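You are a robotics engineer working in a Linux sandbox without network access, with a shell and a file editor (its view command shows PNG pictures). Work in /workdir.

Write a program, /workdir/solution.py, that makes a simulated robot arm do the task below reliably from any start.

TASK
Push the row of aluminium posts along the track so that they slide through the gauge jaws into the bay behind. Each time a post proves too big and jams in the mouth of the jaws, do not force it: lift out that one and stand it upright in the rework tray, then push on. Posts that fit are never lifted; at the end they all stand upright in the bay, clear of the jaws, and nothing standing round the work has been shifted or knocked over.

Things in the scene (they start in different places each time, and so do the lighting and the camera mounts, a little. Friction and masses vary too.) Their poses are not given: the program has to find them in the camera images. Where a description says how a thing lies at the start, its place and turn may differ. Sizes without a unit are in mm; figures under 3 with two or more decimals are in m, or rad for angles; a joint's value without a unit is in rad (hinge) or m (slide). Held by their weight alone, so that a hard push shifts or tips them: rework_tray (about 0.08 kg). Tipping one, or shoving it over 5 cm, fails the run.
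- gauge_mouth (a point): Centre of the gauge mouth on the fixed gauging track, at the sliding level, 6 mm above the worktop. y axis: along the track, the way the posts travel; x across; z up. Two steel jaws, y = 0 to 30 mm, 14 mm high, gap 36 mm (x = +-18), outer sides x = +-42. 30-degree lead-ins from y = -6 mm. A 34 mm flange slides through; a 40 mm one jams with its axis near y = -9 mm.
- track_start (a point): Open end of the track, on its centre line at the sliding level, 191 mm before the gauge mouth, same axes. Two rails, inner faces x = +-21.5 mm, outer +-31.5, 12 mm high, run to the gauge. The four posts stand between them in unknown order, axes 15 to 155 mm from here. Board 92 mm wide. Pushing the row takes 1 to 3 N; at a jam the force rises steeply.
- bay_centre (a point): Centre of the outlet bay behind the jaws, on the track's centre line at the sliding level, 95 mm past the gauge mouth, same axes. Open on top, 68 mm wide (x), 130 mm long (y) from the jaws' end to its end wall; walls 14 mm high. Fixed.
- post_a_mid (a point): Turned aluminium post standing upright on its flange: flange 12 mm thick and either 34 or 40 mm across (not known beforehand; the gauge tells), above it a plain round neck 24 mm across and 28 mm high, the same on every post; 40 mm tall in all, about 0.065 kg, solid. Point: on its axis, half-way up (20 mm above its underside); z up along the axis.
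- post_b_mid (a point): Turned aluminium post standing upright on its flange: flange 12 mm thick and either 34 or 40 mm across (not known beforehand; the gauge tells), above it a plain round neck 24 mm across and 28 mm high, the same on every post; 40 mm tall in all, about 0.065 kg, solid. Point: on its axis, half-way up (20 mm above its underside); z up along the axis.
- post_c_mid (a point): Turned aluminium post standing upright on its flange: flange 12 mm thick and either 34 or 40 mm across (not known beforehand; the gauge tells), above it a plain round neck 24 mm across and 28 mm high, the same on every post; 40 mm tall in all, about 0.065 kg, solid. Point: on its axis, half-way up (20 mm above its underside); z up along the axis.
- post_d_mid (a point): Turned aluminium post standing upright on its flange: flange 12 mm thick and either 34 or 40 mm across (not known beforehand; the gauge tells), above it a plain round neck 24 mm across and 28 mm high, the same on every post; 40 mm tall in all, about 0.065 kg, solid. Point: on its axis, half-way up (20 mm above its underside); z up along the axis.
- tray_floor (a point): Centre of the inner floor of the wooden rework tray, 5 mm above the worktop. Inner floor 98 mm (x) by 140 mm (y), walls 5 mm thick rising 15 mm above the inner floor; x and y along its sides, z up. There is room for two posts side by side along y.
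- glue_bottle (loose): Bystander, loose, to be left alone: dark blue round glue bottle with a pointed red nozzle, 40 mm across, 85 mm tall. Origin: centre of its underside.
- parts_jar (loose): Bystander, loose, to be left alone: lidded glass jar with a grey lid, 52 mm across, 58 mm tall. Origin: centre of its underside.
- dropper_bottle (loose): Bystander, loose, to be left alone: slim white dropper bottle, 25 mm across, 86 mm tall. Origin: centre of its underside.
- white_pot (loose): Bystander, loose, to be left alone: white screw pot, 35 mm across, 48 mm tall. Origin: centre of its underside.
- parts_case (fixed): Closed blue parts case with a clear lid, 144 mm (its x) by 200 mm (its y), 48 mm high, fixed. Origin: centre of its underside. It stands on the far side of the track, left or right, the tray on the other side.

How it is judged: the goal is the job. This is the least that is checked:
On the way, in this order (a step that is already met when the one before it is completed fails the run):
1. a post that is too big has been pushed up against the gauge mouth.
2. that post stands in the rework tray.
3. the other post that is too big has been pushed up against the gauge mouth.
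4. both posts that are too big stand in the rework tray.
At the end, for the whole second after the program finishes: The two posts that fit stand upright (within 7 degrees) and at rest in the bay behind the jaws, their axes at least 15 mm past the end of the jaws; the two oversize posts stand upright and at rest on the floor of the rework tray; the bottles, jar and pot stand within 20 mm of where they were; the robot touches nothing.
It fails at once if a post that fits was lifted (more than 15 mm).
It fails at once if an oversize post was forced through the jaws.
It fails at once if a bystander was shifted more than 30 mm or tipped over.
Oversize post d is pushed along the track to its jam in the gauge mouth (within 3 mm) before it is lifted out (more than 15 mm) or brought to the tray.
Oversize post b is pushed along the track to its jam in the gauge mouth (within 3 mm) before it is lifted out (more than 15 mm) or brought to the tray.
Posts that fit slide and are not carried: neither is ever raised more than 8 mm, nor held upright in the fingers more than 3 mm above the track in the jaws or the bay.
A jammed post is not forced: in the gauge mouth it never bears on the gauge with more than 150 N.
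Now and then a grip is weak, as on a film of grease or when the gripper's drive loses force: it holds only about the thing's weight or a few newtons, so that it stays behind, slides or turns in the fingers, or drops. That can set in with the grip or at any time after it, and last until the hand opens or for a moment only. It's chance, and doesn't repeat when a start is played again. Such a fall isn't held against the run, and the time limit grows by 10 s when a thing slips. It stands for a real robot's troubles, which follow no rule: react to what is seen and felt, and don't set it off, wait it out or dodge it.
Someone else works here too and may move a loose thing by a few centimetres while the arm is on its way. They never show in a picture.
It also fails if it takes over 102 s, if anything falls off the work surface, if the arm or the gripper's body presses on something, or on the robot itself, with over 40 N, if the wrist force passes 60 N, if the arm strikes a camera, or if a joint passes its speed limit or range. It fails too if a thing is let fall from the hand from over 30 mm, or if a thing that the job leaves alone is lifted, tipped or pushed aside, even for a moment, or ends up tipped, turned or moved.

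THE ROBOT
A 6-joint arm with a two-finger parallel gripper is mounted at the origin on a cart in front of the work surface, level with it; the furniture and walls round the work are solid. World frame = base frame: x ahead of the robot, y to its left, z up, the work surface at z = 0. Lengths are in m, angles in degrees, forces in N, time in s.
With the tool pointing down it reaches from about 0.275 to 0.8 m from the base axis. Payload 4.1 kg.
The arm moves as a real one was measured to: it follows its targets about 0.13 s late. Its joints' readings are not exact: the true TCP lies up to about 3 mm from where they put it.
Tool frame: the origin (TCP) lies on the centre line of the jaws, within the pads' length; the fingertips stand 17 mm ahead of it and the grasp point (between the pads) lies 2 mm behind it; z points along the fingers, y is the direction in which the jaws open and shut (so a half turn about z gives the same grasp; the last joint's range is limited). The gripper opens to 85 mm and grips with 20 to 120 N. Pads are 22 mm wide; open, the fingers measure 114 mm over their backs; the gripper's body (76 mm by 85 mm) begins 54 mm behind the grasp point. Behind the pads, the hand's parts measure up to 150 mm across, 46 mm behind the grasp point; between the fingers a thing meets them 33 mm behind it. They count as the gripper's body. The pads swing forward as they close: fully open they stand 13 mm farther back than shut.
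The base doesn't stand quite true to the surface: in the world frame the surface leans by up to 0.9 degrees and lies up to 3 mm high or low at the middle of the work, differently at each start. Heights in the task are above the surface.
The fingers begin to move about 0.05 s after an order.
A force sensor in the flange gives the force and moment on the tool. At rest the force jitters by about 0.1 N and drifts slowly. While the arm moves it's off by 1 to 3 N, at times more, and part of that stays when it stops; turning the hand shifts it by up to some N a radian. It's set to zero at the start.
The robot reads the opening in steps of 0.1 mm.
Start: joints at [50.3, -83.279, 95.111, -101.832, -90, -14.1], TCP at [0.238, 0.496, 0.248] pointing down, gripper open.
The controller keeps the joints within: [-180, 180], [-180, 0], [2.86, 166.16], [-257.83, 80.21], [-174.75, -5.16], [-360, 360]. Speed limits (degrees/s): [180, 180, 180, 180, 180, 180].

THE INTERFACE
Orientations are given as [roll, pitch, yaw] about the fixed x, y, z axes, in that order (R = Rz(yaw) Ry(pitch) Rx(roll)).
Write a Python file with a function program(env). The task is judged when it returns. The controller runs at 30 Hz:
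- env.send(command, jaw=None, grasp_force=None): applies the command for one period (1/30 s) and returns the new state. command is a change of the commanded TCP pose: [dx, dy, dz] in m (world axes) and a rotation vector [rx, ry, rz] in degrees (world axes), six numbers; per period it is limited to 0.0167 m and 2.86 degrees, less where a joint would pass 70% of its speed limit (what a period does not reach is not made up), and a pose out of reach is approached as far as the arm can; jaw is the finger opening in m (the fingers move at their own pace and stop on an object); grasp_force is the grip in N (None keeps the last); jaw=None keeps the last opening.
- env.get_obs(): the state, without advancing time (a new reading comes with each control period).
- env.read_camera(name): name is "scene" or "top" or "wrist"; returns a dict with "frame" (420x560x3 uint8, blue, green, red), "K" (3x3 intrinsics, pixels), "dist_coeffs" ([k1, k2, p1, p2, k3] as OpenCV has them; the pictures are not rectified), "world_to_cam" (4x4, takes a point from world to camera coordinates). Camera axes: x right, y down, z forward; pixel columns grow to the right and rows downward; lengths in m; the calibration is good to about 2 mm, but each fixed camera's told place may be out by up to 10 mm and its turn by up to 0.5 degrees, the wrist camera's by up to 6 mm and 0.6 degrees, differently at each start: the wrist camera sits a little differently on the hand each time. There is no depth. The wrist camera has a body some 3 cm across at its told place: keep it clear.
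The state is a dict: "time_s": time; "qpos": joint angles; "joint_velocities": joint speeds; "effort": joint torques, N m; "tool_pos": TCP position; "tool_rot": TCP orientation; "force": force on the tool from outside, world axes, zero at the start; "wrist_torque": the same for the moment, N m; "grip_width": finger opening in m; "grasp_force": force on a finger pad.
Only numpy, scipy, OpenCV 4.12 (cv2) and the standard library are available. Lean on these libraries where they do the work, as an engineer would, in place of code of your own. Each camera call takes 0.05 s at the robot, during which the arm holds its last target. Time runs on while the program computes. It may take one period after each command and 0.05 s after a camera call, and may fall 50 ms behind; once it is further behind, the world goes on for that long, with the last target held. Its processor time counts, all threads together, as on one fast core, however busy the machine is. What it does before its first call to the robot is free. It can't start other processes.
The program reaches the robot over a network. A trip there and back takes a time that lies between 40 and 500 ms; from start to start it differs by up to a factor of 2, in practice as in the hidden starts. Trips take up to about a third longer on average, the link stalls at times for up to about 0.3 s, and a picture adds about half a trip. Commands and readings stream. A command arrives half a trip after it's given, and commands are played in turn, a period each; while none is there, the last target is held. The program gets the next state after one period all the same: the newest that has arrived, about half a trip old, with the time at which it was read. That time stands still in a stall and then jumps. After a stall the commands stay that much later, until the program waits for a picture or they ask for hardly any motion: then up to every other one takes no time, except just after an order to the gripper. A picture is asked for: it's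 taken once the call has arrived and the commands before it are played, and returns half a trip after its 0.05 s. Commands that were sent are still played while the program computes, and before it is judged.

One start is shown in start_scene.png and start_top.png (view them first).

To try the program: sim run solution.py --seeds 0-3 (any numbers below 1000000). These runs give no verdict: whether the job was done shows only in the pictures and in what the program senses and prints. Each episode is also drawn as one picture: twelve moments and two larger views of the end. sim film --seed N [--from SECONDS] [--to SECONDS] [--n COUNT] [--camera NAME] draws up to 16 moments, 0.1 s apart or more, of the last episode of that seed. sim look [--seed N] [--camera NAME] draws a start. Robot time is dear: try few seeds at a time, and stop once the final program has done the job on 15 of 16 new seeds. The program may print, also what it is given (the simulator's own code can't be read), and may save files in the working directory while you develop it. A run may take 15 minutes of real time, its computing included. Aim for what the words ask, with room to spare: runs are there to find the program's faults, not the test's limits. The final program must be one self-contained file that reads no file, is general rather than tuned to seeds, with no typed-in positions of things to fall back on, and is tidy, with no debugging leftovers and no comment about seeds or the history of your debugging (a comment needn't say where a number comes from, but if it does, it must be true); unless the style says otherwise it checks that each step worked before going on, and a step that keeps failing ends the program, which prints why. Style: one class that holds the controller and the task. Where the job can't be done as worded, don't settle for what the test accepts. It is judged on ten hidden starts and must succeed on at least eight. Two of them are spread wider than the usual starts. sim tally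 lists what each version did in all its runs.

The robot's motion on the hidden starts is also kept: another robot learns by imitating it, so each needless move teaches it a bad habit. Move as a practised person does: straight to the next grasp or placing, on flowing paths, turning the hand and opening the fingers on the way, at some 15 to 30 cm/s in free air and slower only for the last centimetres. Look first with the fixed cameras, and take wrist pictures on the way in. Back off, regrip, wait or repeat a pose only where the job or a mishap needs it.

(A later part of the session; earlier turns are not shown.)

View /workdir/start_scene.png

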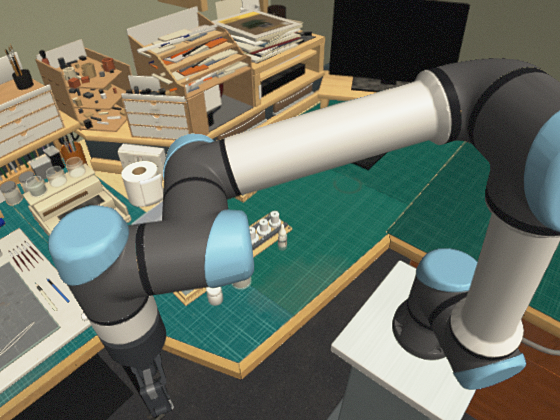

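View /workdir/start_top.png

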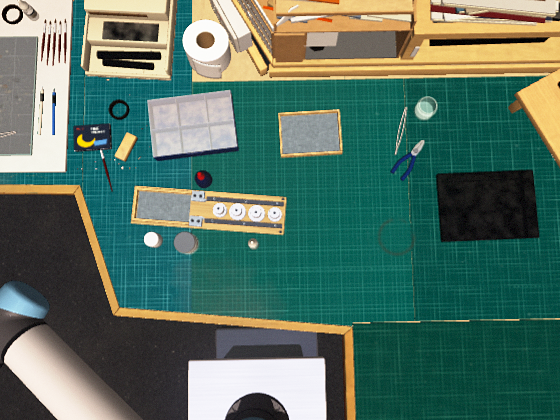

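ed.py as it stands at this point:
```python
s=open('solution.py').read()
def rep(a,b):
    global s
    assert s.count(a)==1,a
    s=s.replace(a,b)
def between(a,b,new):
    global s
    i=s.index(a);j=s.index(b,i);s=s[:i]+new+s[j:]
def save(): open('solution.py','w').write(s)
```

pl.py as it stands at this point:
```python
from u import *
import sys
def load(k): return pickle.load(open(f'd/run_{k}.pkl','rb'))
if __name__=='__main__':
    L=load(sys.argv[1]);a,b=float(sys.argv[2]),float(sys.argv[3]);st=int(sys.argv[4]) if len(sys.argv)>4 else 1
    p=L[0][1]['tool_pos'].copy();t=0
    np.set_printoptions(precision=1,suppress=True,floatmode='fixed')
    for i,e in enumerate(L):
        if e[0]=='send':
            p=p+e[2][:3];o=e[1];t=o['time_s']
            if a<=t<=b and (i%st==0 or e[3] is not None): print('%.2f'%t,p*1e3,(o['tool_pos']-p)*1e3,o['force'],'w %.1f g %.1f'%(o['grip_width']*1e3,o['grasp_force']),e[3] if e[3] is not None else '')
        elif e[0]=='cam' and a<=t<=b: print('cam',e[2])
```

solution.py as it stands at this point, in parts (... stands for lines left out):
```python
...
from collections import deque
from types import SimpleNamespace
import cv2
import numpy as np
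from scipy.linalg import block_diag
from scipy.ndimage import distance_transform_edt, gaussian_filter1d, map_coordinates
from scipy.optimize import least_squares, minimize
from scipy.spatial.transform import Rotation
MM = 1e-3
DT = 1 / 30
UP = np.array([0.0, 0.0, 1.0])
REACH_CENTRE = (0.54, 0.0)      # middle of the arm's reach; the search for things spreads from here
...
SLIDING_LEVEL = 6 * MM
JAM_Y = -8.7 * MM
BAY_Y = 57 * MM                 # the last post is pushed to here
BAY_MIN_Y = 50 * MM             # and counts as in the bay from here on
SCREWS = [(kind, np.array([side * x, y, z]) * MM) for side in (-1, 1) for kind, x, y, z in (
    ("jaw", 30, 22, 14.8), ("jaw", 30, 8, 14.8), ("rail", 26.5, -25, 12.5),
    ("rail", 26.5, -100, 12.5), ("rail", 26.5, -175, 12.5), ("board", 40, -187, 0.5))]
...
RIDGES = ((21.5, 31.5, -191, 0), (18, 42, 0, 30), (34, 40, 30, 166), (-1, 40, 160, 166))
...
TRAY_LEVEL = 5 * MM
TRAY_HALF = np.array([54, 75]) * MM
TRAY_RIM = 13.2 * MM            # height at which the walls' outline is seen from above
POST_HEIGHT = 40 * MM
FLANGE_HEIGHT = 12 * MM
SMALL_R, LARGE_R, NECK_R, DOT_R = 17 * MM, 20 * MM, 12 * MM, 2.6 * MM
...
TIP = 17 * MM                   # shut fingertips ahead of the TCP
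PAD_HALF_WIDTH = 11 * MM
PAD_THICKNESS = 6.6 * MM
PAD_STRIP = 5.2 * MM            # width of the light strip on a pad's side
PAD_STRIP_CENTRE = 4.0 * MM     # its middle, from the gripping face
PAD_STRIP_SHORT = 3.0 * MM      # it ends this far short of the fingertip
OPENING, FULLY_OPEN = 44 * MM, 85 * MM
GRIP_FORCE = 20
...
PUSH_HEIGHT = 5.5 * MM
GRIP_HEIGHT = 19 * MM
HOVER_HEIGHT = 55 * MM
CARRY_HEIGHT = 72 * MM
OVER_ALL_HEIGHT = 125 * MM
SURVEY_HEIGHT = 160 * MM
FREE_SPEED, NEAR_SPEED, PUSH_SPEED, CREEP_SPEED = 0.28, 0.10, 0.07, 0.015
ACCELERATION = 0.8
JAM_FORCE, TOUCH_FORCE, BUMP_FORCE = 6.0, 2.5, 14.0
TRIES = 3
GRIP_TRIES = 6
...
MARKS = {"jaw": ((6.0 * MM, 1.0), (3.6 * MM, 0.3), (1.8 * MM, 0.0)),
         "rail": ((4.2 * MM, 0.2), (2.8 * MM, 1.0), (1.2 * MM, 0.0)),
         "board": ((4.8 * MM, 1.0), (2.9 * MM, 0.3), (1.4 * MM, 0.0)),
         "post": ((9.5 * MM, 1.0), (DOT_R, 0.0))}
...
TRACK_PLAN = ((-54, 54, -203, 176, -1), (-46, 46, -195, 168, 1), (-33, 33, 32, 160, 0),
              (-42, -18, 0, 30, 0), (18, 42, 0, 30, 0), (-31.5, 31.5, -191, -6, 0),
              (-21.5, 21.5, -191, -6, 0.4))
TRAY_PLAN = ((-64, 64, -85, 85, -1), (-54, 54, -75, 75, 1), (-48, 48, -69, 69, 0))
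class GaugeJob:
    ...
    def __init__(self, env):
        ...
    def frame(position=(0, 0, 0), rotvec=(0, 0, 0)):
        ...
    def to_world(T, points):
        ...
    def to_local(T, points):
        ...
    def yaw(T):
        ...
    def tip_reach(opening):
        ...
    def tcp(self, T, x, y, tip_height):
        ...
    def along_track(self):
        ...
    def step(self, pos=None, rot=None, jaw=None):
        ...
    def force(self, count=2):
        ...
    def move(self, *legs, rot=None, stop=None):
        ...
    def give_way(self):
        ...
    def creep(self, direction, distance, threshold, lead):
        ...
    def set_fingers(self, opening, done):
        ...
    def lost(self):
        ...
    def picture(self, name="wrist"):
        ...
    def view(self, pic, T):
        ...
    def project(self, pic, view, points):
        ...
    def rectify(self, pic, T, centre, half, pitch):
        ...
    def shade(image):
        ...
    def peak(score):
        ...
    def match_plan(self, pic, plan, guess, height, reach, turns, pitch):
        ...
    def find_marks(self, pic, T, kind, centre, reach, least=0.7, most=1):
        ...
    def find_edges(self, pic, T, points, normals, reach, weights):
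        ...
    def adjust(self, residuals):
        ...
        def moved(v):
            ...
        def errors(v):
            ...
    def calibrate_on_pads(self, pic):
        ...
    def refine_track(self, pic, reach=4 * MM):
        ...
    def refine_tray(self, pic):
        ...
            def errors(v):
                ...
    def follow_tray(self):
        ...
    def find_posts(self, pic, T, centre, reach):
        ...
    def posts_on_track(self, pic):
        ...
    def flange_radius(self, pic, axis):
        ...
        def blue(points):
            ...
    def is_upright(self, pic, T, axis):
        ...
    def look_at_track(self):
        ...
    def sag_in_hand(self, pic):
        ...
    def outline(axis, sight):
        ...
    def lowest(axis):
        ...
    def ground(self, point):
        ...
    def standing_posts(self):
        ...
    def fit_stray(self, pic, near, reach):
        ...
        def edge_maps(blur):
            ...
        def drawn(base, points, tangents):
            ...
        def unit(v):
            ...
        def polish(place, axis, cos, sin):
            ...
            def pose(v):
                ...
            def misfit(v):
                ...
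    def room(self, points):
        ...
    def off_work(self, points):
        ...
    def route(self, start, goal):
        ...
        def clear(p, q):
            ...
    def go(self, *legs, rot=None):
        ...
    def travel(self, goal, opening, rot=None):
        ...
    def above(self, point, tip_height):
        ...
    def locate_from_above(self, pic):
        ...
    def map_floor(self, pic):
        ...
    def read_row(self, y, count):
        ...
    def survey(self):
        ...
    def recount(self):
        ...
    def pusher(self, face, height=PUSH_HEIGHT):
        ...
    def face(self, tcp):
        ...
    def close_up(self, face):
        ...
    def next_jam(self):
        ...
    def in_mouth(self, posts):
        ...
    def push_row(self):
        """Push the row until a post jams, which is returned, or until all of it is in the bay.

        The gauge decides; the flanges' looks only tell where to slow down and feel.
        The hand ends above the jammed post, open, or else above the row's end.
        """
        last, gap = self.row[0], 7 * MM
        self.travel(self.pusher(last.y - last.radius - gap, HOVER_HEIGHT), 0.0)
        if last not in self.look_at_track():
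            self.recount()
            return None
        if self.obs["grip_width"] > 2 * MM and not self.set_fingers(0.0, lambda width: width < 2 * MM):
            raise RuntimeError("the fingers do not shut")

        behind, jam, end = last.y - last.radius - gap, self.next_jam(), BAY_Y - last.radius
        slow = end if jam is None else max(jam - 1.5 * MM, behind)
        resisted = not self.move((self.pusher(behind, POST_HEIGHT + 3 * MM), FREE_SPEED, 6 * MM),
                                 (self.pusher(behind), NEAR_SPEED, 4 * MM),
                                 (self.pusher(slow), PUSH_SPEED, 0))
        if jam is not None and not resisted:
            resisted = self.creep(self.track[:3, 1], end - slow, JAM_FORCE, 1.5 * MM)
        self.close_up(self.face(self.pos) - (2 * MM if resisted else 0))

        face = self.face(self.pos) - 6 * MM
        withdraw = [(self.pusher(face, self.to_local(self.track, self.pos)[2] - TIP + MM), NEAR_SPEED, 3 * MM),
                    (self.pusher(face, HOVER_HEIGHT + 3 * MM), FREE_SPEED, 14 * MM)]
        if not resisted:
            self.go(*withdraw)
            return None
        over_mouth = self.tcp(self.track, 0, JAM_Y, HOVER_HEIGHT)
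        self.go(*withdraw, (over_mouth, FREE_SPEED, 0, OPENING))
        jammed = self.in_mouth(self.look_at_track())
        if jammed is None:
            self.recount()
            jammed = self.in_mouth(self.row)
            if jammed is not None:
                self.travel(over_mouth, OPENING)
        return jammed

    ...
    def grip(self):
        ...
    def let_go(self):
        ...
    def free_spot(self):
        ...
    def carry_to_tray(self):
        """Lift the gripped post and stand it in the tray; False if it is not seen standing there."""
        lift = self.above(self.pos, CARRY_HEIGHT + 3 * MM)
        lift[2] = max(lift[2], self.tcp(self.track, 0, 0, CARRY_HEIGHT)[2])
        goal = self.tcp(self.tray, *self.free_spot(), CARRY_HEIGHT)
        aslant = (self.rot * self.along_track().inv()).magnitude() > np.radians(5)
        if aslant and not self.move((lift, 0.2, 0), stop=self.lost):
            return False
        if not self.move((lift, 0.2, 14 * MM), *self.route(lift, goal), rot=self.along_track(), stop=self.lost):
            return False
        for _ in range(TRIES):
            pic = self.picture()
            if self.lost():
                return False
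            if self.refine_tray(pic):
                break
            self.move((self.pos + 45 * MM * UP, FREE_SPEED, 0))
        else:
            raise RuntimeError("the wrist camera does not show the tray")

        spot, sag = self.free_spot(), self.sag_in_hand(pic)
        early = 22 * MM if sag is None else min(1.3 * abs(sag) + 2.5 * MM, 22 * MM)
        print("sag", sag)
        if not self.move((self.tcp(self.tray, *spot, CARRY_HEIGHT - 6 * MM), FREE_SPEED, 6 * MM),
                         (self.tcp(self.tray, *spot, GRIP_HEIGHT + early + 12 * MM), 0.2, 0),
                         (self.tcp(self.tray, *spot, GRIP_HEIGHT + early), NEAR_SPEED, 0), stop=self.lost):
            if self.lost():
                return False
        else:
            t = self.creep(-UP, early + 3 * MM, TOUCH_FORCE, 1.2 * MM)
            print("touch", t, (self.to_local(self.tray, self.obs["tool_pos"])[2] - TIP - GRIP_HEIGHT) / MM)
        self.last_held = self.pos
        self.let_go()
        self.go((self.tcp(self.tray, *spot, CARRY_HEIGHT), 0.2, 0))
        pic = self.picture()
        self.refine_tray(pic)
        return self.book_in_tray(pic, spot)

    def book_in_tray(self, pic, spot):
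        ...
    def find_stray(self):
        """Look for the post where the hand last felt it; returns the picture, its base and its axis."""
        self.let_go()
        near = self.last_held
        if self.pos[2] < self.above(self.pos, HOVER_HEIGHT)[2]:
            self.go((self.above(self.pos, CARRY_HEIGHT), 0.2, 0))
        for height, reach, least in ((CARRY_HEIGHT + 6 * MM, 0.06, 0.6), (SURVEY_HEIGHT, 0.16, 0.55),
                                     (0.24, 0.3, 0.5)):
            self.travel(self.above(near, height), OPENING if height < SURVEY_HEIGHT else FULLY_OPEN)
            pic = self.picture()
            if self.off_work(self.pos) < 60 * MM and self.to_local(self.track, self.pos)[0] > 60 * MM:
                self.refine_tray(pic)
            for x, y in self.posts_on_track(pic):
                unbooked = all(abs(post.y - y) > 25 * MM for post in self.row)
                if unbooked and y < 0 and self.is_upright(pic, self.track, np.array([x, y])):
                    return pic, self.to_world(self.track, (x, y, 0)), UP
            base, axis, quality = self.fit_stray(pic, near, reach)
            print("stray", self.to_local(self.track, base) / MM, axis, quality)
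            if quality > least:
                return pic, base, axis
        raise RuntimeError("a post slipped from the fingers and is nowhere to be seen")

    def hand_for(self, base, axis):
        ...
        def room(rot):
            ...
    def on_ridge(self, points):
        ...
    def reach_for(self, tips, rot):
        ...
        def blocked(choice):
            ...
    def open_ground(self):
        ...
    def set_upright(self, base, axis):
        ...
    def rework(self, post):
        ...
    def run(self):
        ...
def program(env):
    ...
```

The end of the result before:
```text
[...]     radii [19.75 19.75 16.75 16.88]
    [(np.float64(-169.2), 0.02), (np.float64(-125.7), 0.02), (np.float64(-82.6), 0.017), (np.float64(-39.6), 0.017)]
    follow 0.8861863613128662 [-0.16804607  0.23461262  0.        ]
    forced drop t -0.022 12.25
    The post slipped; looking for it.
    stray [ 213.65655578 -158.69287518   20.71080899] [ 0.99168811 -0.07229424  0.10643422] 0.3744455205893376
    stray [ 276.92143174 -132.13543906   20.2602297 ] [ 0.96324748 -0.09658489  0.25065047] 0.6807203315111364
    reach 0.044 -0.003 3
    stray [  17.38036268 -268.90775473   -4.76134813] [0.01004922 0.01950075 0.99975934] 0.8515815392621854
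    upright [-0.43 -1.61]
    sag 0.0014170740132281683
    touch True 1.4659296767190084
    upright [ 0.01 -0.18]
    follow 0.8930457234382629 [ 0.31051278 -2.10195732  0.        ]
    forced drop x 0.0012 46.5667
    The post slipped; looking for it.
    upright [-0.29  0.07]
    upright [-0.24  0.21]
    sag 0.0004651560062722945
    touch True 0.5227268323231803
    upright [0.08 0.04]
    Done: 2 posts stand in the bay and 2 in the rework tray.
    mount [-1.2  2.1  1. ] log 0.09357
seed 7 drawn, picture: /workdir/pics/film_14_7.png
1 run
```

```bash
cd /workdir; python3 - <<'E'
from ed import *
import ed,re
rep("            t = self.creep(","            self.creep(")
rep("if self.off_work(self.pos) < 60 * MM and self.to_local(self.track, self.pos)[0] > 60 * MM:","if (abs(self.to_local(self.tray, self.pos)[:2]) < TRAY_HALF + 40 * MM).all():")
ed.s=re.sub(r'''\n *print\(("radii"|"follow"|'upright'|"sag"|"touch"|"stray"|"reach"|"touched"|\[\(round).*''','',ed.s)
save()
E
grep -n "print(" solution.py; awk 'length>110' solution.py; wc -l solution.py; sed -n '1,235p' solution.py
```

```bash
cd /workdir; sleep 1; sed -n '/finding the way/,$p' solution.py; python3 - <<'E'
from pl import *
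L=load('0.05789');S=[e[1] for e in L if e[0]=='send']
t=np.array([o['time_s'] for o in S]);p=np.array([o['tool_pos'] for o in S]);v=np.linalg.norm(np.diff(p,axis=0),axis=1)/np.maximum(np.diff(t),1e-3)
im=np.full((500,1800,3),255,np.uint8)
cv2.polylines(im,[np.c_[t[1:]*52,240-v*700].astype(np.int32)],False,(0,0,255));cv2.polylines(im,[np.c_[t*52,495-p[:,2]*1000].astype(np.int32)],False,(255,0,0))
for k in range(0,35,2): cv2.putText(im,str(k),(k*52,260),0,.4,(0,0,0))
cv2.imwrite('m.png',im)
E
```

View /workdir/m.png

```text
1012:            print("The post slipped; looking for it.")
1050:        print(f"Done: {len(self.row)} posts stand in the bay and {len(self.in_tray)} in the rework tray.")
1057:        print(f"Stopped: {reason}.")
        withdraw = [(self.pusher(face, self.to_local(self.track, self.pos)[2] - TIP + MM), NEAR_SPEED, 3 * MM),
        if not self.move((lift, 0.2, 14 * MM), *self.route(lift, goal), rot=self.along_track(), stop=self.lost):
1057 solution.py
"""Push a row of posts through a gauge and stand the ones that jam in the rework tray.

The hand points down throughout, with the wrist camera on the bay's side and the
fingers opening across the track.  Shut, they push the last flange of the row; open,
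they take a jammed post by its neck.  Lengths are in m, forces in N.
"""
from collections import deque
from types import SimpleNamespace

import cv2
import numpy as np
from scipy.linalg import block_diag
from scipy.ndimage import distance_transform_edt, gaussian_filter1d, map_coordinates
from scipy.optimize import least_squares, minimize
from scipy.spatial.transform import Rotation

MM = 1e-3
DT = 1 / 30
UP = np.array([0.0, 0.0, 1.0])
REACH_CENTRE = (0.54, 0.0)      # middle of the arm's reach; the search for things spreads from here

# Track frame: origin in the gauge mouth at the sliding level, y the way the posts travel.
SLIDING_LEVEL = 6 * MM
JAM_Y = -8.7 * MM
BAY_Y = 57 * MM                 # the last post is pushed to here
BAY_MIN_Y = 50 * MM             # and counts as in the bay from here on
SCREWS = [(kind, np.array([side * x, y, z]) * MM) for side in (-1, 1) for kind, x, y, z in (
    ("jaw", 30, 22, 14.8), ("jaw", 30, 8, 14.8), ("rail", 26.5, -25, 12.5),
    ("rail", 26.5, -100, 12.5), ("rail", 26.5, -175, 12.5), ("board", 40, -187, 0.5))]
# Rails, jaws and the bay's walls, in mm: (least |x|, greatest |x|, y0, y1).
RIDGES = ((21.5, 31.5, -191, 0), (18, 42, 0, 30), (34, 40, 30, 166), (-1, 40, 160, 166))

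# Tray frame: origin in the middle of its floor.
TRAY_LEVEL = 5 * MM
TRAY_HALF = np.array([54, 75]) * MM
TRAY_RIM = 13.2 * MM            # height at which the walls' outline is seen from above

POST_HEIGHT = 40 * MM
FLANGE_HEIGHT = 12 * MM
SMALL_R, LARGE_R, NECK_R, DOT_R = 17 * MM, 20 * MM, 12 * MM, 2.6 * MM

# Tool frame.
TIP = 17 * MM                   # shut fingertips ahead of the TCP
PAD_HALF_WIDTH = 11 * MM
PAD_THICKNESS = 6.6 * MM
PAD_STRIP = 5.2 * MM            # width of the light strip on a pad's side
PAD_STRIP_CENTRE = 4.0 * MM     # its middle, from the gripping face
PAD_STRIP_SHORT = 3.0 * MM      # it ends this far short of the fingertip
OPENING, FULLY_OPEN = 44 * MM, 85 * MM
GRIP_FORCE = 20

# Heights of the fingertips above the level a post stands on.
PUSH_HEIGHT = 5.5 * MM
GRIP_HEIGHT = 19 * MM
HOVER_HEIGHT = 55 * MM
CARRY_HEIGHT = 72 * MM
OVER_ALL_HEIGHT = 125 * MM
SURVEY_HEIGHT = 160 * MM

FREE_SPEED, NEAR_SPEED, PUSH_SPEED, CREEP_SPEED = 0.28, 0.10, 0.07, 0.015
ACCELERATION = 0.8
JAM_FORCE, TOUCH_FORCE, BUMP_FORCE = 6.0, 2.5, 14.0
TRIES = 3
GRIP_TRIES = 6

# Round marks, as rings from the outside in: (outer radius, brightness).
MARKS = {"jaw": ((6.0 * MM, 1.0), (3.6 * MM, 0.3), (1.8 * MM, 0.0)),
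         "rail": ((4.2 * MM, 0.2), (2.8 * MM, 1.0), (1.2 * MM, 0.0)),
         "board": ((4.8 * MM, 1.0), (2.9 * MM, 0.3), (1.4 * MM, 0.0)),
         "post": ((9.5 * MM, 1.0), (DOT_R, 0.0))}

# Plans seen from above, in mm: (x0, x1, y0, y1, shade) with mat -1, grey 0 and wood 1.
TRACK_PLAN = ((-54, 54, -203, 176, -1), (-46, 46, -195, 168, 1), (-33, 33, 32, 160, 0),
              (-42, -18, 0, 30, 0), (18, 42, 0, 30, 0), (-31.5, 31.5, -191, -6, 0),
              (-21.5, 21.5, -191, -6, 0.4))
TRAY_PLAN = ((-64, 64, -85, 85, -1), (-54, 54, -75, 75, 1), (-48, 48, -69, 69, 0))


class GaugeJob:
    """Arm controller, vision and task sequence."""

    def __init__(self, env):
        self.env = env
        self.obs = env.get_obs()
        self.pos = np.array(self.obs["tool_pos"], float)       # commanded TCP pose
        self.rot = Rotation.from_euler("xyz", self.obs["tool_rot"], degrees=True)
        self.forces = deque([np.array(self.obs["force"], float)], maxlen=12)
        self.told_mount = self.mount = None     # wrist camera in the tool frame
        self.track = self.tray = None           # their frames in the world
        self.covariance = None                  # of the errors of mount and track
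        self.free_force = self.force()          # reading with nothing touched
        self.top_error = None                   # true place less the one the top camera gives
        self.floor_map = None                   # distances from the things round the work
        self.row = []                           # posts on the track, the last one first
        self.in_tray = []                       # (x, y) of the posts standing in the tray
        self.last_held = None                   # where the hand last felt the post

    # ------------------------------------------------------------------ geometry

    @staticmethod
    def frame(position=(0, 0, 0), rotvec=(0, 0, 0)):
        T = np.eye(4)
        T[:3, :3] = cv2.Rodrigues(np.array(rotvec, float))[0]
        T[:3, 3] = position
        return T

    @staticmethod
    def to_world(T, points):
        return np.asarray(points, float) @ T[:3, :3].T + T[:3, 3]

    @staticmethod
    def to_local(T, points):
        return (np.asarray(points, float) - T[:3, 3]) @ T[:3, :3]

    @staticmethod
    def yaw(T):
        return np.arctan2(T[1, 0], T[0, 0])

    @staticmethod
    def tip_reach(opening):
        """How far the fingertips stand ahead of the TCP; the pads swing on a link."""
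        link, offset = 57.5 * MM, 5.7 * MM
        return TIP + np.sqrt(link**2 - (opening / 2 - offset)**2) - np.sqrt(link**2 - offset**2)

    def tcp(self, T, x, y, tip_height):
        """TCP position that puts the fingertips at a point of the frame T."""
        return self.to_world(T, [x, y, tip_height]) + TIP * UP

    def along_track(self):
        return Rotation.from_euler("xyz", [np.pi, 0, self.yaw(self.track) + np.pi / 2])

    # ------------------------------------------------------------------ motion

    def step(self, pos=None, rot=None, jaw=None):
        pos = self.pos if pos is None else np.array(pos, float)
        rot = self.rot if rot is None else rot
        command = np.r_[pos - self.pos, (rot * self.rot.inv()).as_rotvec(degrees=True)]
        self.obs = self.env.send(command, jaw=jaw, grasp_force=None if jaw is None else GRIP_FORCE)
        self.pos, self.rot = pos, rot
        self.forces.append(np.array(self.obs["force"], float))

    def force(self, count=2):
        return np.median(list(self.forces)[-count:], axis=0)

    def move(self, *legs, rot=None, stop=None):
        """Flow through legs (point, speed, corner radius[, opening ordered as the leg begins]).

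        Returns False if the hand bumped into something or stop() cut the move short.
        """
        corners = [self.pos] + [np.asarray(leg[0], float) for leg in legs]
        path, limit, leg_of = [self.pos], [0.0], [0]
        for i, (_, speed, radius, *_) in enumerate(legs):
            corner = corners[i + 1]
            ahead = corners[min(i + 2, len(legs))] - corner
            behind = path[-1] - corner
            back, onward = np.linalg.norm(behind), np.linalg.norm(ahead)
            radius = min(radius, back, 0.6 * onward)
            entry = corner + behind * radius / max(back, 1e-9)
            leave = corner + ahead * radius / max(onward, 1e-9)
            u = np.linspace(0, 1, 25)[1:, None]
            piece = np.vstack([np.linspace(path[-1], entry, int(back / MM) + 4)[1:],
                               (1 - u)**2 * entry + 2 * u * (1 - u) * corner + u**2 * leave])
            path += list(piece)
            limit += [speed] * len(piece)
            leg_of += [i] * len(piece)
        keep = np.r_[True, np.linalg.norm(np.diff(path, axis=0), axis=1) > 1e-7]
        path, speed, leg_of = np.array(path)[keep], np.array(limit)[keep], np.array(leg_of)[keep]
        if len(path) < 3:
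            return True

        ds = np.linalg.norm(np.diff(path, axis=0), axis=1)
        arc = np.r_[0, np.cumsum(ds)]
        bend = np.linalg.norm(np.diff(np.diff(path, axis=0) / ds[:, None], axis=0), axis=1) / ds[1:]
        squared = speed**2
        squared[1:-1] = np.minimum(squared[1:-1], ACCELERATION / np.maximum(bend, 1e-6))
        squared[-1] = 0
        ramp = 2 * ACCELERATION * arc
        squared = np.minimum(np.minimum.accumulate(squared - ramp) + ramp,
                             np.minimum.accumulate((squared + ramp)[::-1])[::-1] - ramp)
        speed = np.sqrt(np.maximum(squared, 0))
        times = np.r_[0, np.cumsum(2 * ds / (speed[1:] + speed[:-1]))]
        turn = np.zeros(3) if rot is None else (rot * self.rot.inv()).as_rotvec()
        times *= max(1.0, np.linalg.norm(turn) / np.radians(40) / times[-1])
        done = np.interp(np.arange(-3, times[-1] / DT + 4) * DT, times, arc)
        done = np.convolve(done, np.ones(4) / 4, "valid")[1:]

        first_rot = self.rot
        bump = max(BUMP_FORCE, np.linalg.norm(self.force() - self.free_force) + 10)
        orders = [(i, leg[3]) for i, leg in enumerate(legs) if len(leg) > 3]
        for count, s in enumerate(done, 1):
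            jaw = orders.pop(0)[1] if orders and np.interp(s, arc, leg_of) >= orders[0][0] else None
            u = count / len(done)
            self.step([np.interp(s, arc, axis) for axis in path.T],
                      Rotation.from_rotvec(turn * u * u * (3 - 2 * u)) * first_rot, jaw)
            if np.linalg.norm(self.force() - self.free_force) > bump:
                self.give_way()
                return False
            if stop is not None and stop():
                return False
        return True

    def give_way(self):
        """Take the command back to where the hand was felt to be stopped."""
        felt = np.array(self.obs["tool_pos"])
        count = int(np.linalg.norm(felt - self.pos) / (10 * MM)) + 1
        for pos in np.linspace(self.pos, felt, count + 1)[1:]:
            self.step(pos)
        for _ in range(int(0.6 / DT)):
            self.step()

    def creep(self, direction, distance, threshold, lead):
        """Feel the way forward; True as soon as something resists with the threshold force.

        The command never runs more than `lead` ahead of the newest reading, so the
        overshoot stays small whatever the link's delay.  Far on, it may run twice that.
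        """
        start, gone, rest = self.pos, 0.0, self.force(12)
        for _ in range(int((5 + distance / (3 * MM)) / DT)):
            reached = (self.obs["tool_pos"] - start) @ direction
            if (rest - self.force()) @ direction > threshold:
                return True
            if reached > distance - 0.2 * MM:
                return False
            allowed = max(reached, 0) + lead * (2 if reached > 25 * MM else 1)
            gone = max(gone, min(gone + CREEP_SPEED * DT, allowed, distance))
            self.step(start + gone * direction)
        raise RuntimeError("the arm does not follow its commands")

    def set_fingers(self, opening, done):
        """Order an opening and wait until done(width) holds and the fingers are at rest."""
        widths = deque(maxlen=3)
        self.step(jaw=opening)
        for _ in range(int(2.5 / DT)):
            seen = self.obs["time_s"]
            self.step()
```

```text
    # ------------------------------------------------------------------ finding the way

    def room(self, points):
        """Distance from points to the nearest thing that stands round the track and the tray."""
        distances, corner, pitch = self.floor_map
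        cells = (np.asarray(points)[..., :2] - corner[:2]) / pitch
        return map_coordinates(distances, [cells[..., 1], cells[..., 0]], order=1, mode="nearest")

    def off_work(self, points):
        """Distance from points to the track's board or the tray."""
        on_track = self.to_local(self.track, points)[..., :2] + [0, 14 * MM]
        in_tray = self.to_local(self.tray, points)[..., :2]
        return np.minimum((abs(on_track) - [46 * MM, 182 * MM]).max(axis=-1),
                          (abs(in_tray) - TRAY_HALF).max(axis=-1))

    def route(self, start, goal):
        """Legs from start to goal, both at carrying height, that go round what stands about."""
        def clear(p, q):
            return self.room(np.linspace(p, q, 60)).min() >= wanted

        wanted = min(38 * MM, 0.9 * self.room([start, goal]).min())
        across = np.cross(UP, goal - start) / max(np.linalg.norm(goal - start), 1e-9)
        vias = [start + share * (goal - start) + across * side * MM
                for share in (0.15, 0.3, 0.5, 0.7, 0.85) for side in range(-90, 91, 12)]
        vias.sort(key=lambda v: np.linalg.norm(v - start) + np.linalg.norm(v - goal))
        points = [] if clear(start, goal) else next(
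            ([via] for via in vias if clear(start, via) and clear(via, goal)),
            [np.r_[end[:2], OVER_ALL_HEIGHT + TIP] for end in (start, goal)])
        return [(point, FREE_SPEED, 30 * MM) for point in points + [goal]]

    def go(self, *legs, rot=None):
        """A move in free air, where any contact is a fault."""
        if not self.move(*legs, rot=rot):
            raise RuntimeError("the hand met something in what should be free air")

    def travel(self, goal, opening, rot=None):
        """Take the empty hand, which is above the posts, to another such point."""
        high = self.pos[2] > OVER_ALL_HEIGHT + TIP
        legs = [(goal, FREE_SPEED, 0)] if high else self.route(self.pos, goal)
        if np.linalg.norm(goal - self.pos) < 40 * MM:
            self.step(jaw=opening)
        else:
            legs[0] += (opening,)
        self.go(*legs, rot=self.along_track() if rot is None else rot)

    def above(self, point, tip_height):
        return np.r_[point[:2], self.ground(point) + tip_height + TIP]

    # ------------------------------------------------------------------ survey

    def locate_from_above(self, pic):
        """Rough frames of track and tray from the top camera."""
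        for name, plan, level, turns in (("track", TRACK_PLAN, SLIDING_LEVEL, range(0, 360, 5)),
                                         ("tray", TRAY_PLAN, TRAY_LEVEL, range(-90, 90, 6))):
            T, _ = self.match_plan(pic, plan, self.frame(np.r_[REACH_CENTRE, level]), 8 * MM, 0.3,
                                   turns, 4 * MM)
            T, score = self.match_plan(pic, plan, T, 8 * MM, 15 * MM, range(-4, 5), 2 * MM)
            if score < 0.6:
                raise RuntimeError(f"the top camera does not show the {name}")
            yield T

    def map_floor(self, pic):
        """Map everything that is not bare mat, track or tray."""
        pitch = 3 * MM
        image, corner = self.rectify(pic, np.eye(4), np.r_[REACH_CENTRE, 35 * MM], (0.35, 0.55), pitch)
        taken = (self.shade(image) > -0.4) | (image[..., 1] < 0.45 * np.median(image[..., 1]))
        rows, cols = np.indices(taken.shape)
        taken &= self.off_work(corner + np.dstack([cols, rows, 0 * rows]) * pitch) > 8 * MM
        taken = cv2.morphologyEx(np.uint8(taken), cv2.MORPH_OPEN, np.ones((3, 3)))
        self.floor_map = (distance_transform_edt(taken == 0) * pitch, corner, pitch)

    def read_row(self, y, count):
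        """Look down on the track from high above its point y; returns the picture and the posts' axes."""
        for attempt in range(TRIES):
            self.travel(self.tcp(self.track, 0, y, SURVEY_HEIGHT + attempt * 25 * MM), FULLY_OPEN)
            pic = self.picture()
            if not self.row:
                self.track, _ = self.match_plan(pic, TRACK_PLAN, self.track, 8 * MM, 35 * MM,
                                                range(-3, 4), 2 * MM)
            screws = self.refine_track(pic, 6 * MM)
            axes = self.posts_on_track(pic)
            if screws >= 4 and len(axes) == count:
                return pic, axes
        raise RuntimeError(f"{count} posts should stand on the track, but {len(axes)} are seen upright")

    def survey(self):
        """Look from above, then measure track and posts closely on the way to the row's end."""
        top = self.picture("top")
        self.track, self.tray = self.locate_from_above(top)
        self.map_floor(top)
        self.covariance = np.diag(np.r_[[3.5 * MM] * 3, [np.radians(0.35)] * 3,
                                        15 * MM, 15 * MM, 3 * MM, np.radians([0.6, 0.6, 2])]**2)
        self.calibrate_on_pads(self.picture())
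        rough = self.track
        pic, axes = self.read_row(-85 * MM, 4)
        radii = [self.flange_radius(pic, axis) for axis in axes]
        plain = np.allclose(sorted(radii), [SMALL_R, SMALL_R, LARGE_R, LARGE_R], rtol=0, atol=1.1 * MM)
        for (x, y), radius in zip(axes, radii):     # when in doubt, any post may jam
            small = plain and radius < (SMALL_R + LARGE_R) / 2
            self.row.append(SimpleNamespace(x=x, y=y, radius=SMALL_R if small else LARGE_R))

        # The top camera's error is common to all that it placed.
        self.top_error = self.track[:3, 3] - rough[:3, 3]
        self.tray = self.frame(self.top_error) @ self.tray
        distances, corner, pitch = self.floor_map
        self.floor_map = (distances, corner + self.top_error, pitch)

    def recount(self):
        """Find the posts on the track again when they are not where they were left."""
        _, axes = self.read_row((self.row[0].y + self.row[-1].y) / 2 + 10 * MM, len(self.row))
        for post, axis in zip(self.row, axes):
            post.x, post.y = axis

    # ------------------------------------------------------------------ pushing

    def pusher(self, face, height=PUSH_HEIGHT):
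        """TCP position that puts the front of the shut fingers at y = face on the track."""
        return self.tcp(self.track, 0, face - PAD_HALF_WIDTH, height)

    def face(self, tcp):
        return self.to_local(self.track, tcp - TIP * UP)[1] + PAD_HALF_WIDTH

    def close_up(self, face):
        """Book a push of the fingers up to y = face: the posts close up ahead of them."""
        for post in self.row:
            post.y = max(post.y, face + post.radius)
            face = post.y + post.radius

    def next_jam(self):
        """Where the fingers will be when the first post that looks too big meets the gauge."""
        faces = [JAM_Y - post.radius - sum(2 * p.radius for p in self.row[:index])
                 for index, post in enumerate(self.row) if post.radius > SMALL_R and post.y < 0]
        return min(faces, default=None)

    def in_mouth(self, posts):
        """The post that sits where only a flange too big for the jaws can be held."""
        return next((p for p in posts if abs(p.y - JAM_Y) < 2.5 * MM and abs(p.x) < 1.5 * MM), None)

    def push_row(self):
        """Push the row until a post jams, which is returned, or until all of it is in the bay.

        The gauge decides; the flanges' looks only tell where to slow down and feel.
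        The hand ends above the jammed post, open, or else above the row's end.
        """
        last, gap = self.row[0], 7 * MM
        self.travel(self.pusher(last.y - last.radius - gap, HOVER_HEIGHT), 0.0)
        if last not in self.look_at_track():
            self.recount()
            return None
        if self.obs["grip_width"] > 2 * MM and not self.set_fingers(0.0, lambda width: width < 2 * MM):
            raise RuntimeError("the fingers do not shut")

        behind, jam, end = last.y - last.radius - gap, self.next_jam(), BAY_Y - last.radius
        slow = end if jam is None else max(jam - 1.5 * MM, behind)
        resisted = not self.move((self.pusher(behind, POST_HEIGHT + 3 * MM), FREE_SPEED, 6 * MM),
                                 (self.pusher(behind), NEAR_SPEED, 4 * MM),
                                 (self.pusher(slow), PUSH_SPEED, 0))
        if jam is not None and not resisted:
            resisted = self.creep(self.track[:3, 1], end - slow, JAM_FORCE, 1.5 * MM)
        self.close_up(self.face(self.pos) - (2 * MM if resisted else 0))

        face = self.face(self.pos) - 6 * MM
        withdraw = [(self.pusher(face, self.to_local(self.track, self.pos)[2] - TIP + MM), NEAR_SPEED, 3 * MM),
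                    (self.pusher(face, HOVER_HEIGHT + 3 * MM), FREE_SPEED, 14 * MM)]
        if not resisted:
            self.go(*withdraw)
            return None
        over_mouth = self.tcp(self.track, 0, JAM_Y, HOVER_HEIGHT)
        self.go(*withdraw, (over_mouth, FREE_SPEED, 0, OPENING))
        jammed = self.in_mouth(self.look_at_track())
        if jammed is None:
            self.recount()
            jammed = self.in_mouth(self.row)
            if jammed is not None:
                self.travel(over_mouth, OPENING)
        return jammed

    # ------------------------------------------------------------------ reworking

    def grip(self):
        """Close on a neck; a grip that feels weak is opened and made again."""
        for _ in range(TRIES):
            before = self.obs["grip_width"]
            self.set_fingers(0.0, lambda width: width < before - 1.5 * MM)
            self.last_held = self.pos
            if self.lost():
                return False
            if self.obs["grasp_force"] > GRIP_FORCE / 3:
                return True
            self.set_fingers(before, lambda width: width > before - 1.5 * MM)
        return False

    def let_go(self):
        if not self.set_fingers(OPENING, lambda width: width > OPENING - 10 * MM):
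            raise RuntimeError("the fingers do not open")

    def free_spot(self):
        """Place in the tray for the next post: the end away from the gauge is filled first."""
        far = -1 if self.to_local(self.tray, self.track[:3, 3])[1] > 0 else 1
        spots = np.array([(x, far * y) for x in (0, 12, -12, 22, -22) for y in (31, -31, 42, -42)]) * MM
        room = [min([np.linalg.norm(spot - post) for post in self.in_tray] + [54 * MM]) for spot in spots]
        return spots[int(np.argmax(room))]

    def carry_to_tray(self):
        """Lift the gripped post and stand it in the tray; False if it is not seen standing there."""
        lift = self.above(self.pos, CARRY_HEIGHT + 3 * MM)
        lift[2] = max(lift[2], self.tcp(self.track, 0, 0, CARRY_HEIGHT)[2])
        goal = self.tcp(self.tray, *self.free_spot(), CARRY_HEIGHT)
        aslant = (self.rot * self.along_track().inv()).magnitude() > np.radians(5)
        if aslant and not self.move((lift, 0.2, 0), stop=self.lost):
            return False
        if not self.move((lift, 0.2, 14 * MM), *self.route(lift, goal), rot=self.along_track(), stop=self.lost):
            return False
        for _ in range(TRIES):
            pic = self.picture()
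            if self.lost():
                return False
            if self.refine_tray(pic):
                break
            self.move((self.pos + 45 * MM * UP, FREE_SPEED, 0))
        else:
            raise RuntimeError("the wrist camera does not show the tray")

        spot, sag = self.free_spot(), self.sag_in_hand(pic)
        early = 22 * MM if sag is None else min(1.3 * abs(sag) + 2.5 * MM, 22 * MM)
        if not self.move((self.tcp(self.tray, *spot, CARRY_HEIGHT - 6 * MM), FREE_SPEED, 6 * MM),
                         (self.tcp(self.tray, *spot, GRIP_HEIGHT + early + 12 * MM), 0.2, 0),
                         (self.tcp(self.tray, *spot, GRIP_HEIGHT + early), NEAR_SPEED, 0), stop=self.lost):
            if self.lost():
                return False
        else:
            self.creep(-UP, early + 3 * MM, TOUCH_FORCE, 1.2 * MM)
        self.last_held = self.pos
        self.let_go()
        self.go((self.tcp(self.tray, *spot, CARRY_HEIGHT), 0.2, 0))
        pic = self.picture()
        self.refine_tray(pic)
        return self.book_in_tray(pic, spot)

    def book_in_tray(self, pic, spot):
        """Count a post as reworked if it stands upright on the tray's floor near the spot."""
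        for axis in self.find_posts(pic, self.tray, spot, 8 * MM):
            if self.is_upright(pic, self.tray, axis) and (abs(axis) < TRAY_HALF - 23 * MM).all():
                self.in_tray.append(axis)
                return True
        return False

    def find_stray(self):
        """Look for the post where the hand last felt it; returns the picture, its base and its axis."""
        self.let_go()
        near = self.last_held
        if self.pos[2] < self.above(self.pos, HOVER_HEIGHT)[2]:
            self.go((self.above(self.pos, CARRY_HEIGHT), 0.2, 0))
        for height, reach, least in ((CARRY_HEIGHT + 6 * MM, 0.06, 0.6), (SURVEY_HEIGHT, 0.16, 0.55),
                                     (0.24, 0.3, 0.5)):
            self.travel(self.above(near, height), OPENING if height < SURVEY_HEIGHT else FULLY_OPEN)
            pic = self.picture()
            if (abs(self.to_local(self.tray, self.pos)[:2]) < TRAY_HALF + 40 * MM).all():
                self.refine_tray(pic)
            for x, y in self.posts_on_track(pic):
                unbooked = all(abs(post.y - y) > 25 * MM for post in self.row)
                if unbooked and y < 0 and self.is_upright(pic, self.track, np.array([x, y])):
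                    return pic, self.to_world(self.track, (x, y, 0)), UP
            base, axis, quality = self.fit_stray(pic, near, reach)
            if quality > least:
                return pic, base, axis
        raise RuntimeError("a post slipped from the fingers and is nowhere to be seen")

    def hand_for(self, base, axis):
        """Turn of the hand for a post that stands or leans: along its axis, with room for the fingers."""
        lean = Rotation.align_vectors([axis], [UP])[0]
        turns = [lean * Rotation.from_rotvec(angle * UP, degrees=True) * self.along_track()
                 for angle in (0, 30, -30, 60, -60, 90)]

        def room(rot):
            fingers, knuckles = (base + 30 * MM * axis + np.outer([-out, out], rot.apply([0, 1, 0]))
                                 for out in (30 * MM, 45 * MM))
            posts = [np.linalg.norm((fingers - other)[:, :2], axis=1).min() - NECK_R
                     for other in self.standing_posts()]
            return min(22 * MM, *self.room(fingers), *self.room(knuckles) + 8 * MM, *posts)

        return max(turns, key=room)

    def on_ridge(self, points):
        """Which points lie over a wall of the tray or the bay, a rail or a jaw."""
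        past_floor = (abs(self.to_local(self.tray, points)[:, :2]) - TRAY_HALF).max(axis=1)
        x, y, _ = self.to_local(self.track, points).T / MM
        return np.any([(-5 * MM < past_floor) & (past_floor < 0)]
                      + [(a < abs(x)) & (abs(x) < b) & (c < y) & (y < d) for a, b, c, d in RIDGES], axis=0)

    def reach_for(self, tips, rot):
        """Bring the fingertips round a neck along the hand's own axis, feeling the last stretch.

        Where a wall is in a finger's way, the hand comes in off centre or less open.
        """
        wide, across, ahead = rot.as_matrix().T

        def blocked(choice):
            opening, shift = choice
            return self.on_ridge([tips + x * wide + (shift + side * (opening / 2 + y)) * across
                                  for x in np.linspace(-1, 1, 5) * PAD_HALF_WIDTH
                                  for y in np.linspace(0, PAD_THICKNESS + MM, 4) for side in (-1, 1)]).sum()

        choices = [(OPENING, shift * MM) for shift in (0, 3, -3, 6, -6, 9, -9)] + [(27 * MM, 0)]
        opening, shift = min(choices, key=blocked)
        goal = tips + shift * across - TIP * ahead
        self.travel(goal - (CARRY_HEIGHT - 10 * MM) * ahead, opening, rot)
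        if self.obs["grip_width"] > opening + 3 * MM:
            self.set_fingers(opening, lambda width: width < opening + 3 * MM)
        if (not self.move((goal - 22 * MM * ahead, NEAR_SPEED, 0))
                or self.creep(ahead, 22 * MM, 2 * TOUCH_FORCE, 1.8 * MM)):
            self.move((self.obs["tool_pos"] - 1.5 * MM * ahead, NEAR_SPEED, 0))

    def open_ground(self):
        """A bare place on the mat with room for the hand to lean over, and the way the hand then points."""
        grid = np.mgrid[0.34:0.62:0.02, -0.4:0.4:0.02, 0:1].reshape(3, -1).T
        grid = grid[abs(np.linalg.norm(grid, axis=1) - 0.52) < 0.11]
        onward = np.cross(UP, grid) / np.linalg.norm(grid, axis=1, keepdims=True)
        back = np.arange(0, 0.31, 0.025)
        corridor = grid[:, None] - back[:, None] * onward[:, None]
        room = np.minimum(self.room(corridor), self.off_work(corridor)) + 0.2 * np.maximum(back - 0.1, 0)
        best = np.argmax(np.minimum(room.min(axis=1), 75 * MM)
                         - 0.02 * np.linalg.norm(grid - self.pos, axis=1))
        return grid[best], np.arctan2(onward[best, 1], onward[best, 0])

    def set_upright(self, base, axis):
        """Pick up a lying post, swing the hand over and let the post settle on its flange on the mat."""
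        rot = Rotation.from_euler("xyz", [np.pi, 0, np.arctan2(axis[1], axis[0])])
        tips = base + 29 * MM * axis - 11 * MM * UP
        tips[2] = max(tips[2], self.ground(tips) + 4 * MM)
        self.reach_for(tips, rot)
        if not self.grip():
            return
        held_base, held_axis = rot.inv().apply([base - self.pos, axis])
        site, heading = self.open_ground()
        lean = Rotation.from_euler("xyz", [np.pi, -min(np.arccos(axis[2]), np.radians(72)), heading])
        base = np.r_[site[:2], self.ground(site) - self.lowest(lean.apply(held_axis))]
        goal = base - lean.apply(held_base)
        if not (self.move((self.above(self.pos, OVER_ALL_HEIGHT), 0.2, 0), stop=self.lost)
                and self.move((self.above(goal, OVER_ALL_HEIGHT), FREE_SPEED, 0), rot=self.along_track(),
                              stop=self.lost)):
            return
        if (self.move((goal + 45 * MM * UP, NEAR_SPEED, 0), rot=lean, stop=self.lost)
                and self.move((goal + 7 * MM * UP, NEAR_SPEED, 0), stop=self.lost)):
            self.creep(-UP, 12 * MM, TOUCH_FORCE, 1.2 * MM)
        self.let_go()
        self.last_held = base
        self.go((self.pos + 60 * MM * UP, NEAR_SPEED, 0))
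        self.go((self.above(base, CARRY_HEIGHT + 6 * MM), FREE_SPEED, 0), rot=self.along_track())

    def rework(self, post):
        """Lift the jammed post out and stand it in the tray, fetching it again if it slips."""
        self.row.remove(post)
        self.follow_tray()
        self.move((self.tcp(self.track, post.x, post.y, GRIP_HEIGHT), NEAR_SPEED, 0))
        for _ in range(GRIP_TRIES):
            if self.grip() and self.carry_to_tray():
                return
            print("The post slipped; looking for it.")
            for _ in range(TRIES):
                pic, base, axis = self.find_stray()
                if self.book_in_tray(pic, self.to_local(self.tray, base)[:2]):
                    return
                if axis[2] > np.cos(np.radians(35)):
                    break
                self.set_upright(base, axis)
            else:
                raise RuntimeError("a fallen post could not be stood up again")
            if axis[2] > np.cos(np.radians(8)):
                base[2] = max(self.ground(base), base[2] - 4 * MM)
                base[:2] += next(iter(self.find_posts(pic, self.frame(base), (0, 0), 5 * MM)), 0)
                self.travel(base + (HOVER_HEIGHT + TIP) * UP, OPENING, self.hand_for(base, UP))
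                self.move((base + (GRIP_HEIGHT + TIP) * UP, NEAR_SPEED, 0))
            else:
                self.reach_for(base + GRIP_HEIGHT * axis, self.hand_for(base, axis))
        raise RuntimeError("the post keeps slipping from the fingers")

    # ------------------------------------------------------------------ the job

    def run(self):
        self.survey()
        setbacks = 0
        while self.row:
            if self.row[0].y < BAY_MIN_Y:
                jammed = self.push_row()
                if jammed is not None:
                    self.rework(jammed)
                    continue
            if self.row[0].y >= BAY_MIN_Y:
                if len(self.look_at_track()) < len(self.row):
                    self.recount()
                if self.row[0].y >= BAY_MIN_Y:
                    break
            setbacks += 1
            if setbacks > TRIES:
                raise RuntimeError("the row cannot be pushed on")
        print(f"Done: {len(self.row)} posts stand in the bay and {len(self.in_tray)} in the rework tray.")


def program(env):
    try:
        GaugeJob(env).run()
    except RuntimeError as reason:
        print(f"Stopped: {reason}.")
```

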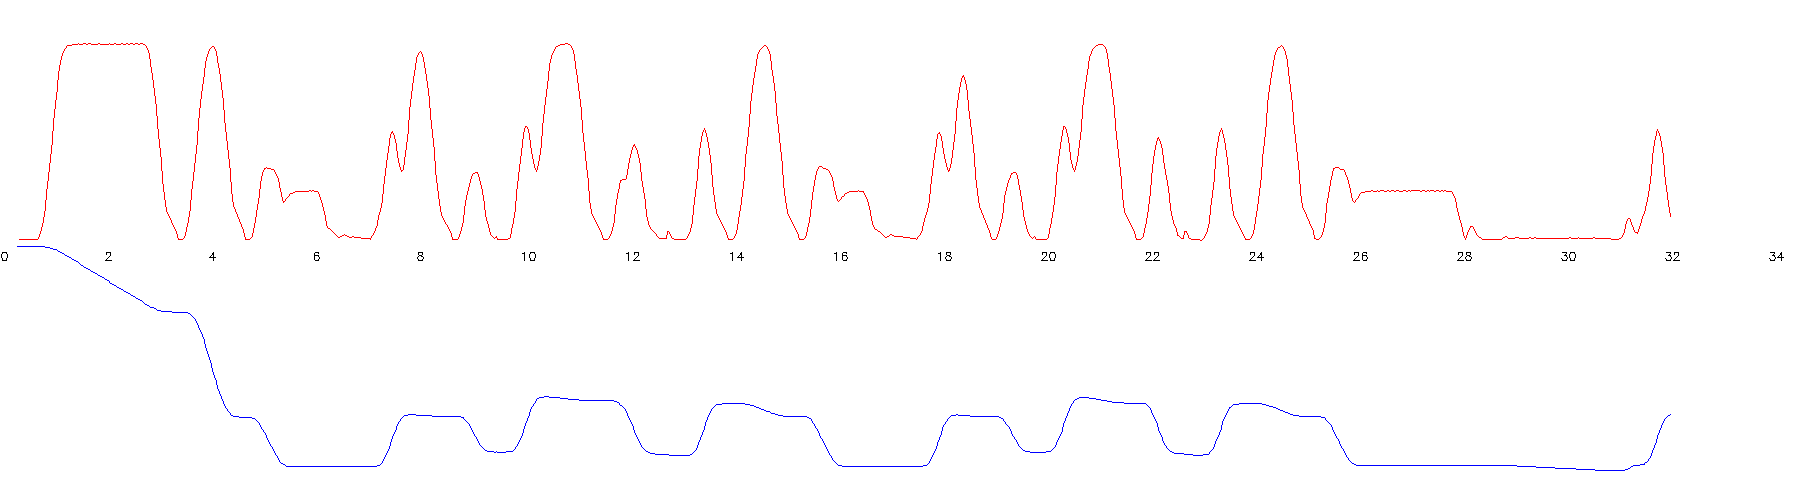

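```bash
cd /workdir; python3 - <<'E'
from ed import *
rep("from scipy.linalg import block_diag\n","")
rep('''The hand points down throughout, with the wrist camera on the bay's side and the
fingers opening across the track.  Shut, they push the last flange of the row; open,
they take a jammed post by its neck.  Lengths are in m, forces in N.
''','''The hand points down, with the wrist camera on the bay's side and the fingers opening
across the track.  Shut, they push the last flange of the row; open, they take a jammed
post by its neck.  A post that slips from them is looked for, stood up again if it has
fallen over, and fetched.  Lengths are in m, forces in N.
''')
rep("REACH_CENTRE = (0.54, 0.0)      # middle of the arm's reach; the search for things spreads from here\n",
"REACH_CENTRE = (0.54, 0.0)      # middle of the arm's reach; the search for things spreads from here\nEASY_REACH = 0.775\n")
rep("8 * MM, 0.3,\n","8 * MM, 0.33,\n")
rep('''        withdraw = [(self.pusher(face, self.to_local(self.track, self.pos)[2] - TIP + MM), NEAR_SPEED, 3 * MM),
''','''        height = self.to_local(self.track, self.pos)[2] - TIP
        withdraw = [(self.pusher(face, height + MM), NEAR_SPEED, 3 * MM),
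''')
rep('''        return spots[int(np.argmax(room))]
''','''        distance = np.linalg.norm(self.to_world(self.tray, np.c_[spots, 0 * spots[:, 0]]), axis=1)
        return spots[int(np.argmax(room - np.maximum(distance - EASY_REACH, 0)))]

    def carry(self, *legs, rot=None):
        """A move with a post in the fingers; False if the post is lost on the way."""
        for _ in range(TRIES):
            arrived = self.move(*legs, rot=rot, stop=self.lost)
            if arrived or self.lost():
                return arrived
        raise RuntimeError("the post in the hand keeps catching on something")
''')
rep("not self.move((lift, 0.2, 0), stop=self.lost):","not self.carry((lift, 0.2, 0)):")
rep("not self.move((lift, 0.2, 14 * MM), *self.route(lift, goal), rot=self.along_track(), stop=self.lost):","not self.carry((lift, 0.2, 14 * MM), *self.route(lift, goal), rot=self.along_track()):")
rep("            self.move((self.pos + 45 * MM * UP, FREE_SPEED, 0))\n","            self.go((self.pos + 45 * MM * UP, FREE_SPEED, 0))\n")
between("        if not self.move((self.tcp(self.tray, *spot, CARRY_HEIGHT - 6","        self.last_held = self.pos\n        self.let_go()",'''        if self.move((self.tcp(self.tray, *spot, CARRY_HEIGHT - 6 * MM), FREE_SPEED, 6 * MM),
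                     (self.tcp(self.tray, *spot, GRIP_HEIGHT + early + 12 * MM), 0.2, 0),
                     (self.tcp(self.tray, *spot, GRIP_HEIGHT + early), NEAR_SPEED, 0), stop=self.lost):
            self.creep(-UP, early + 3 * MM, TOUCH_FORCE, 1.2 * MM)
        elif self.lost():
            return False
''')
rep("if unbooked and y < 0 and self","if unbooked and y < JAM_Y + 2 * MM and self")
between("        if not (self.move((self.above(self.pos, OVER_ALL","        self.let_go()\n        self.last_held = base",'''        if not (self.carry((self.above(self.pos, OVER_ALL_HEIGHT), 0.2, 0))
                and self.carry((self.above(goal, OVER_ALL_HEIGHT), FREE_SPEED, 0), rot=self.along_track())):
            return
        if (self.carry((goal + 45 * MM * UP, NEAR_SPEED, 0), rot=lean)
                and self.move((goal + 7 * MM * UP, NEAR_SPEED, 0), stop=self.lost)):
            self.creep(-UP, 12 * MM, TOUCH_FORCE, 1.2 * MM)
''')
between("    def rework(","    # ------------------------------------------------------------------ the job",'''    def return_to_stray(self):
        """Put the open fingers round a post that slipped; False if it already stands in the tray."""
        for _ in range(TRIES + 1):
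            pic, base, axis = self.find_stray()
            if self.book_in_tray(pic, self.to_local(self.tray, base)[:2]):
                return False
            tilt = np.degrees(np.arccos(min(axis[2], 1)))
            if tilt < 8 and base[2] < self.ground(base) + 5 * MM:
                base[2] = self.ground(base)
                base[:2] += next(iter(self.find_posts(pic, self.frame(base), (0, 0), 5 * MM)), 0)
                self.travel(base + (HOVER_HEIGHT + TIP) * UP, OPENING, self.hand_for(base, UP))
                self.move((base + (GRIP_HEIGHT + TIP) * UP, NEAR_SPEED, 0))
                return True
            if tilt < 35:
                self.reach_for(base + GRIP_HEIGHT * axis, self.hand_for(base, axis))
                return True
            self.set_upright(base, axis)
        raise RuntimeError("a fallen post could not be stood up again")

    def rework(self, post):
        """Lift the jammed post out and stand it in the tray, fetching it again if it slips."""
        self.row.remove(post)
        self.follow_tray()
        self.move((self.tcp(self.track, post.x, post.y, GRIP_HEIGHT), NEAR_SPEED, 0))
        for _ in range(GRIP_TRIES):
            if self.grip() and self.carry_to_tray():
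                return
            print("The post slipped; looking for it.")
            if not self.return_to_stray():
                return
        raise RuntimeError("the post keeps slipping from the fingers")

''')
save()
E
awk 'length>110' solution.py; python3 -m pyflakes solution.py 2>/dev/null; sim run solution.py --seeds 100-105
```

```text
seed 100: ran (32.24 s, 0.17 s of it while the program computed)
  peaks (forces smoothed over 0.04 s; joint_speed as a share of its limit): {'wrist_N': 9.03, 'joint_speed': 0.28}
  printed:
    Done: 2 posts stand in the bay and 2 in the rework tray.
seed 101: ran (33.72 s, 0.17 s of it while the program computed)
  peaks (forces smoothed over 0.04 s; joint_speed as a share of its limit): {'wrist_N': 8.81, 'joint_speed': 0.3}
  printed:
    Done: 2 posts stand in the bay and 2 in the rework tray.
seed 102: ran (33.87 s, 0.17 s of it while the program computed)
  peaks (forces smoothed over 0.04 s; joint_speed as a share of its limit): {'wrist_N': 12.58, 'joint_speed': 0.28}; upsets: ['rework_tray was moved 26 mm at 3.9 s']
  printed:
    Done: 2 posts stand in the bay and 2 in the rework tray.
seed 103: ran (31.8 s, 0.2 s of it while the program computed)
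  peaks (forces smoothed over 0.04 s; joint_speed as a share of its limit): {'wrist_N': 8.97, 'joint_speed': 0.32}; upsets: ['rework_tray was moved 18 mm at 8.6 s']
  printed:
    Done: 2 posts stand in the bay and 2 in the rework tray.
seed 104: ran (36.33 s, 0.16 s of it while the program computed)
  peaks (forces smoothed over 0.04 s; joint_speed as a share of its limit): {'wrist_N': 9.51, 'joint_speed': 0.29}
  printed:
    The post slipped; looking for it.
    Done: 2 posts stand in the bay and 2 in the rework tray.
seed 105: ran (32.36 s, 0.17 s of it while the program computed)
  peaks (forces smoothed over 0.04 s; joint_speed as a share of its limit): {'wrist_N': 10.37, 'joint_speed': 0.31}; upsets: ['rework_tray was moved 29 mm at 4.6 s']
  printed:
    Done: 2 posts stand in the bay and 2 in the rework tray.
seed 100 drawn, picture: /workdir/pics/film_20_100.png
seed 101 drawn, picture: /workdir/pics/film_20_101.png
seed 102 drawn, picture: /workdir/pics/film_20_102.png
seed 103 drawn, picture: /workdir/pics/film_20_103.png
seed 104 drawn, picture: /workdir/pics/film_20_104.png
seed 105 drawn, picture: /workdir/pics/film_20_105.png
6 run
```

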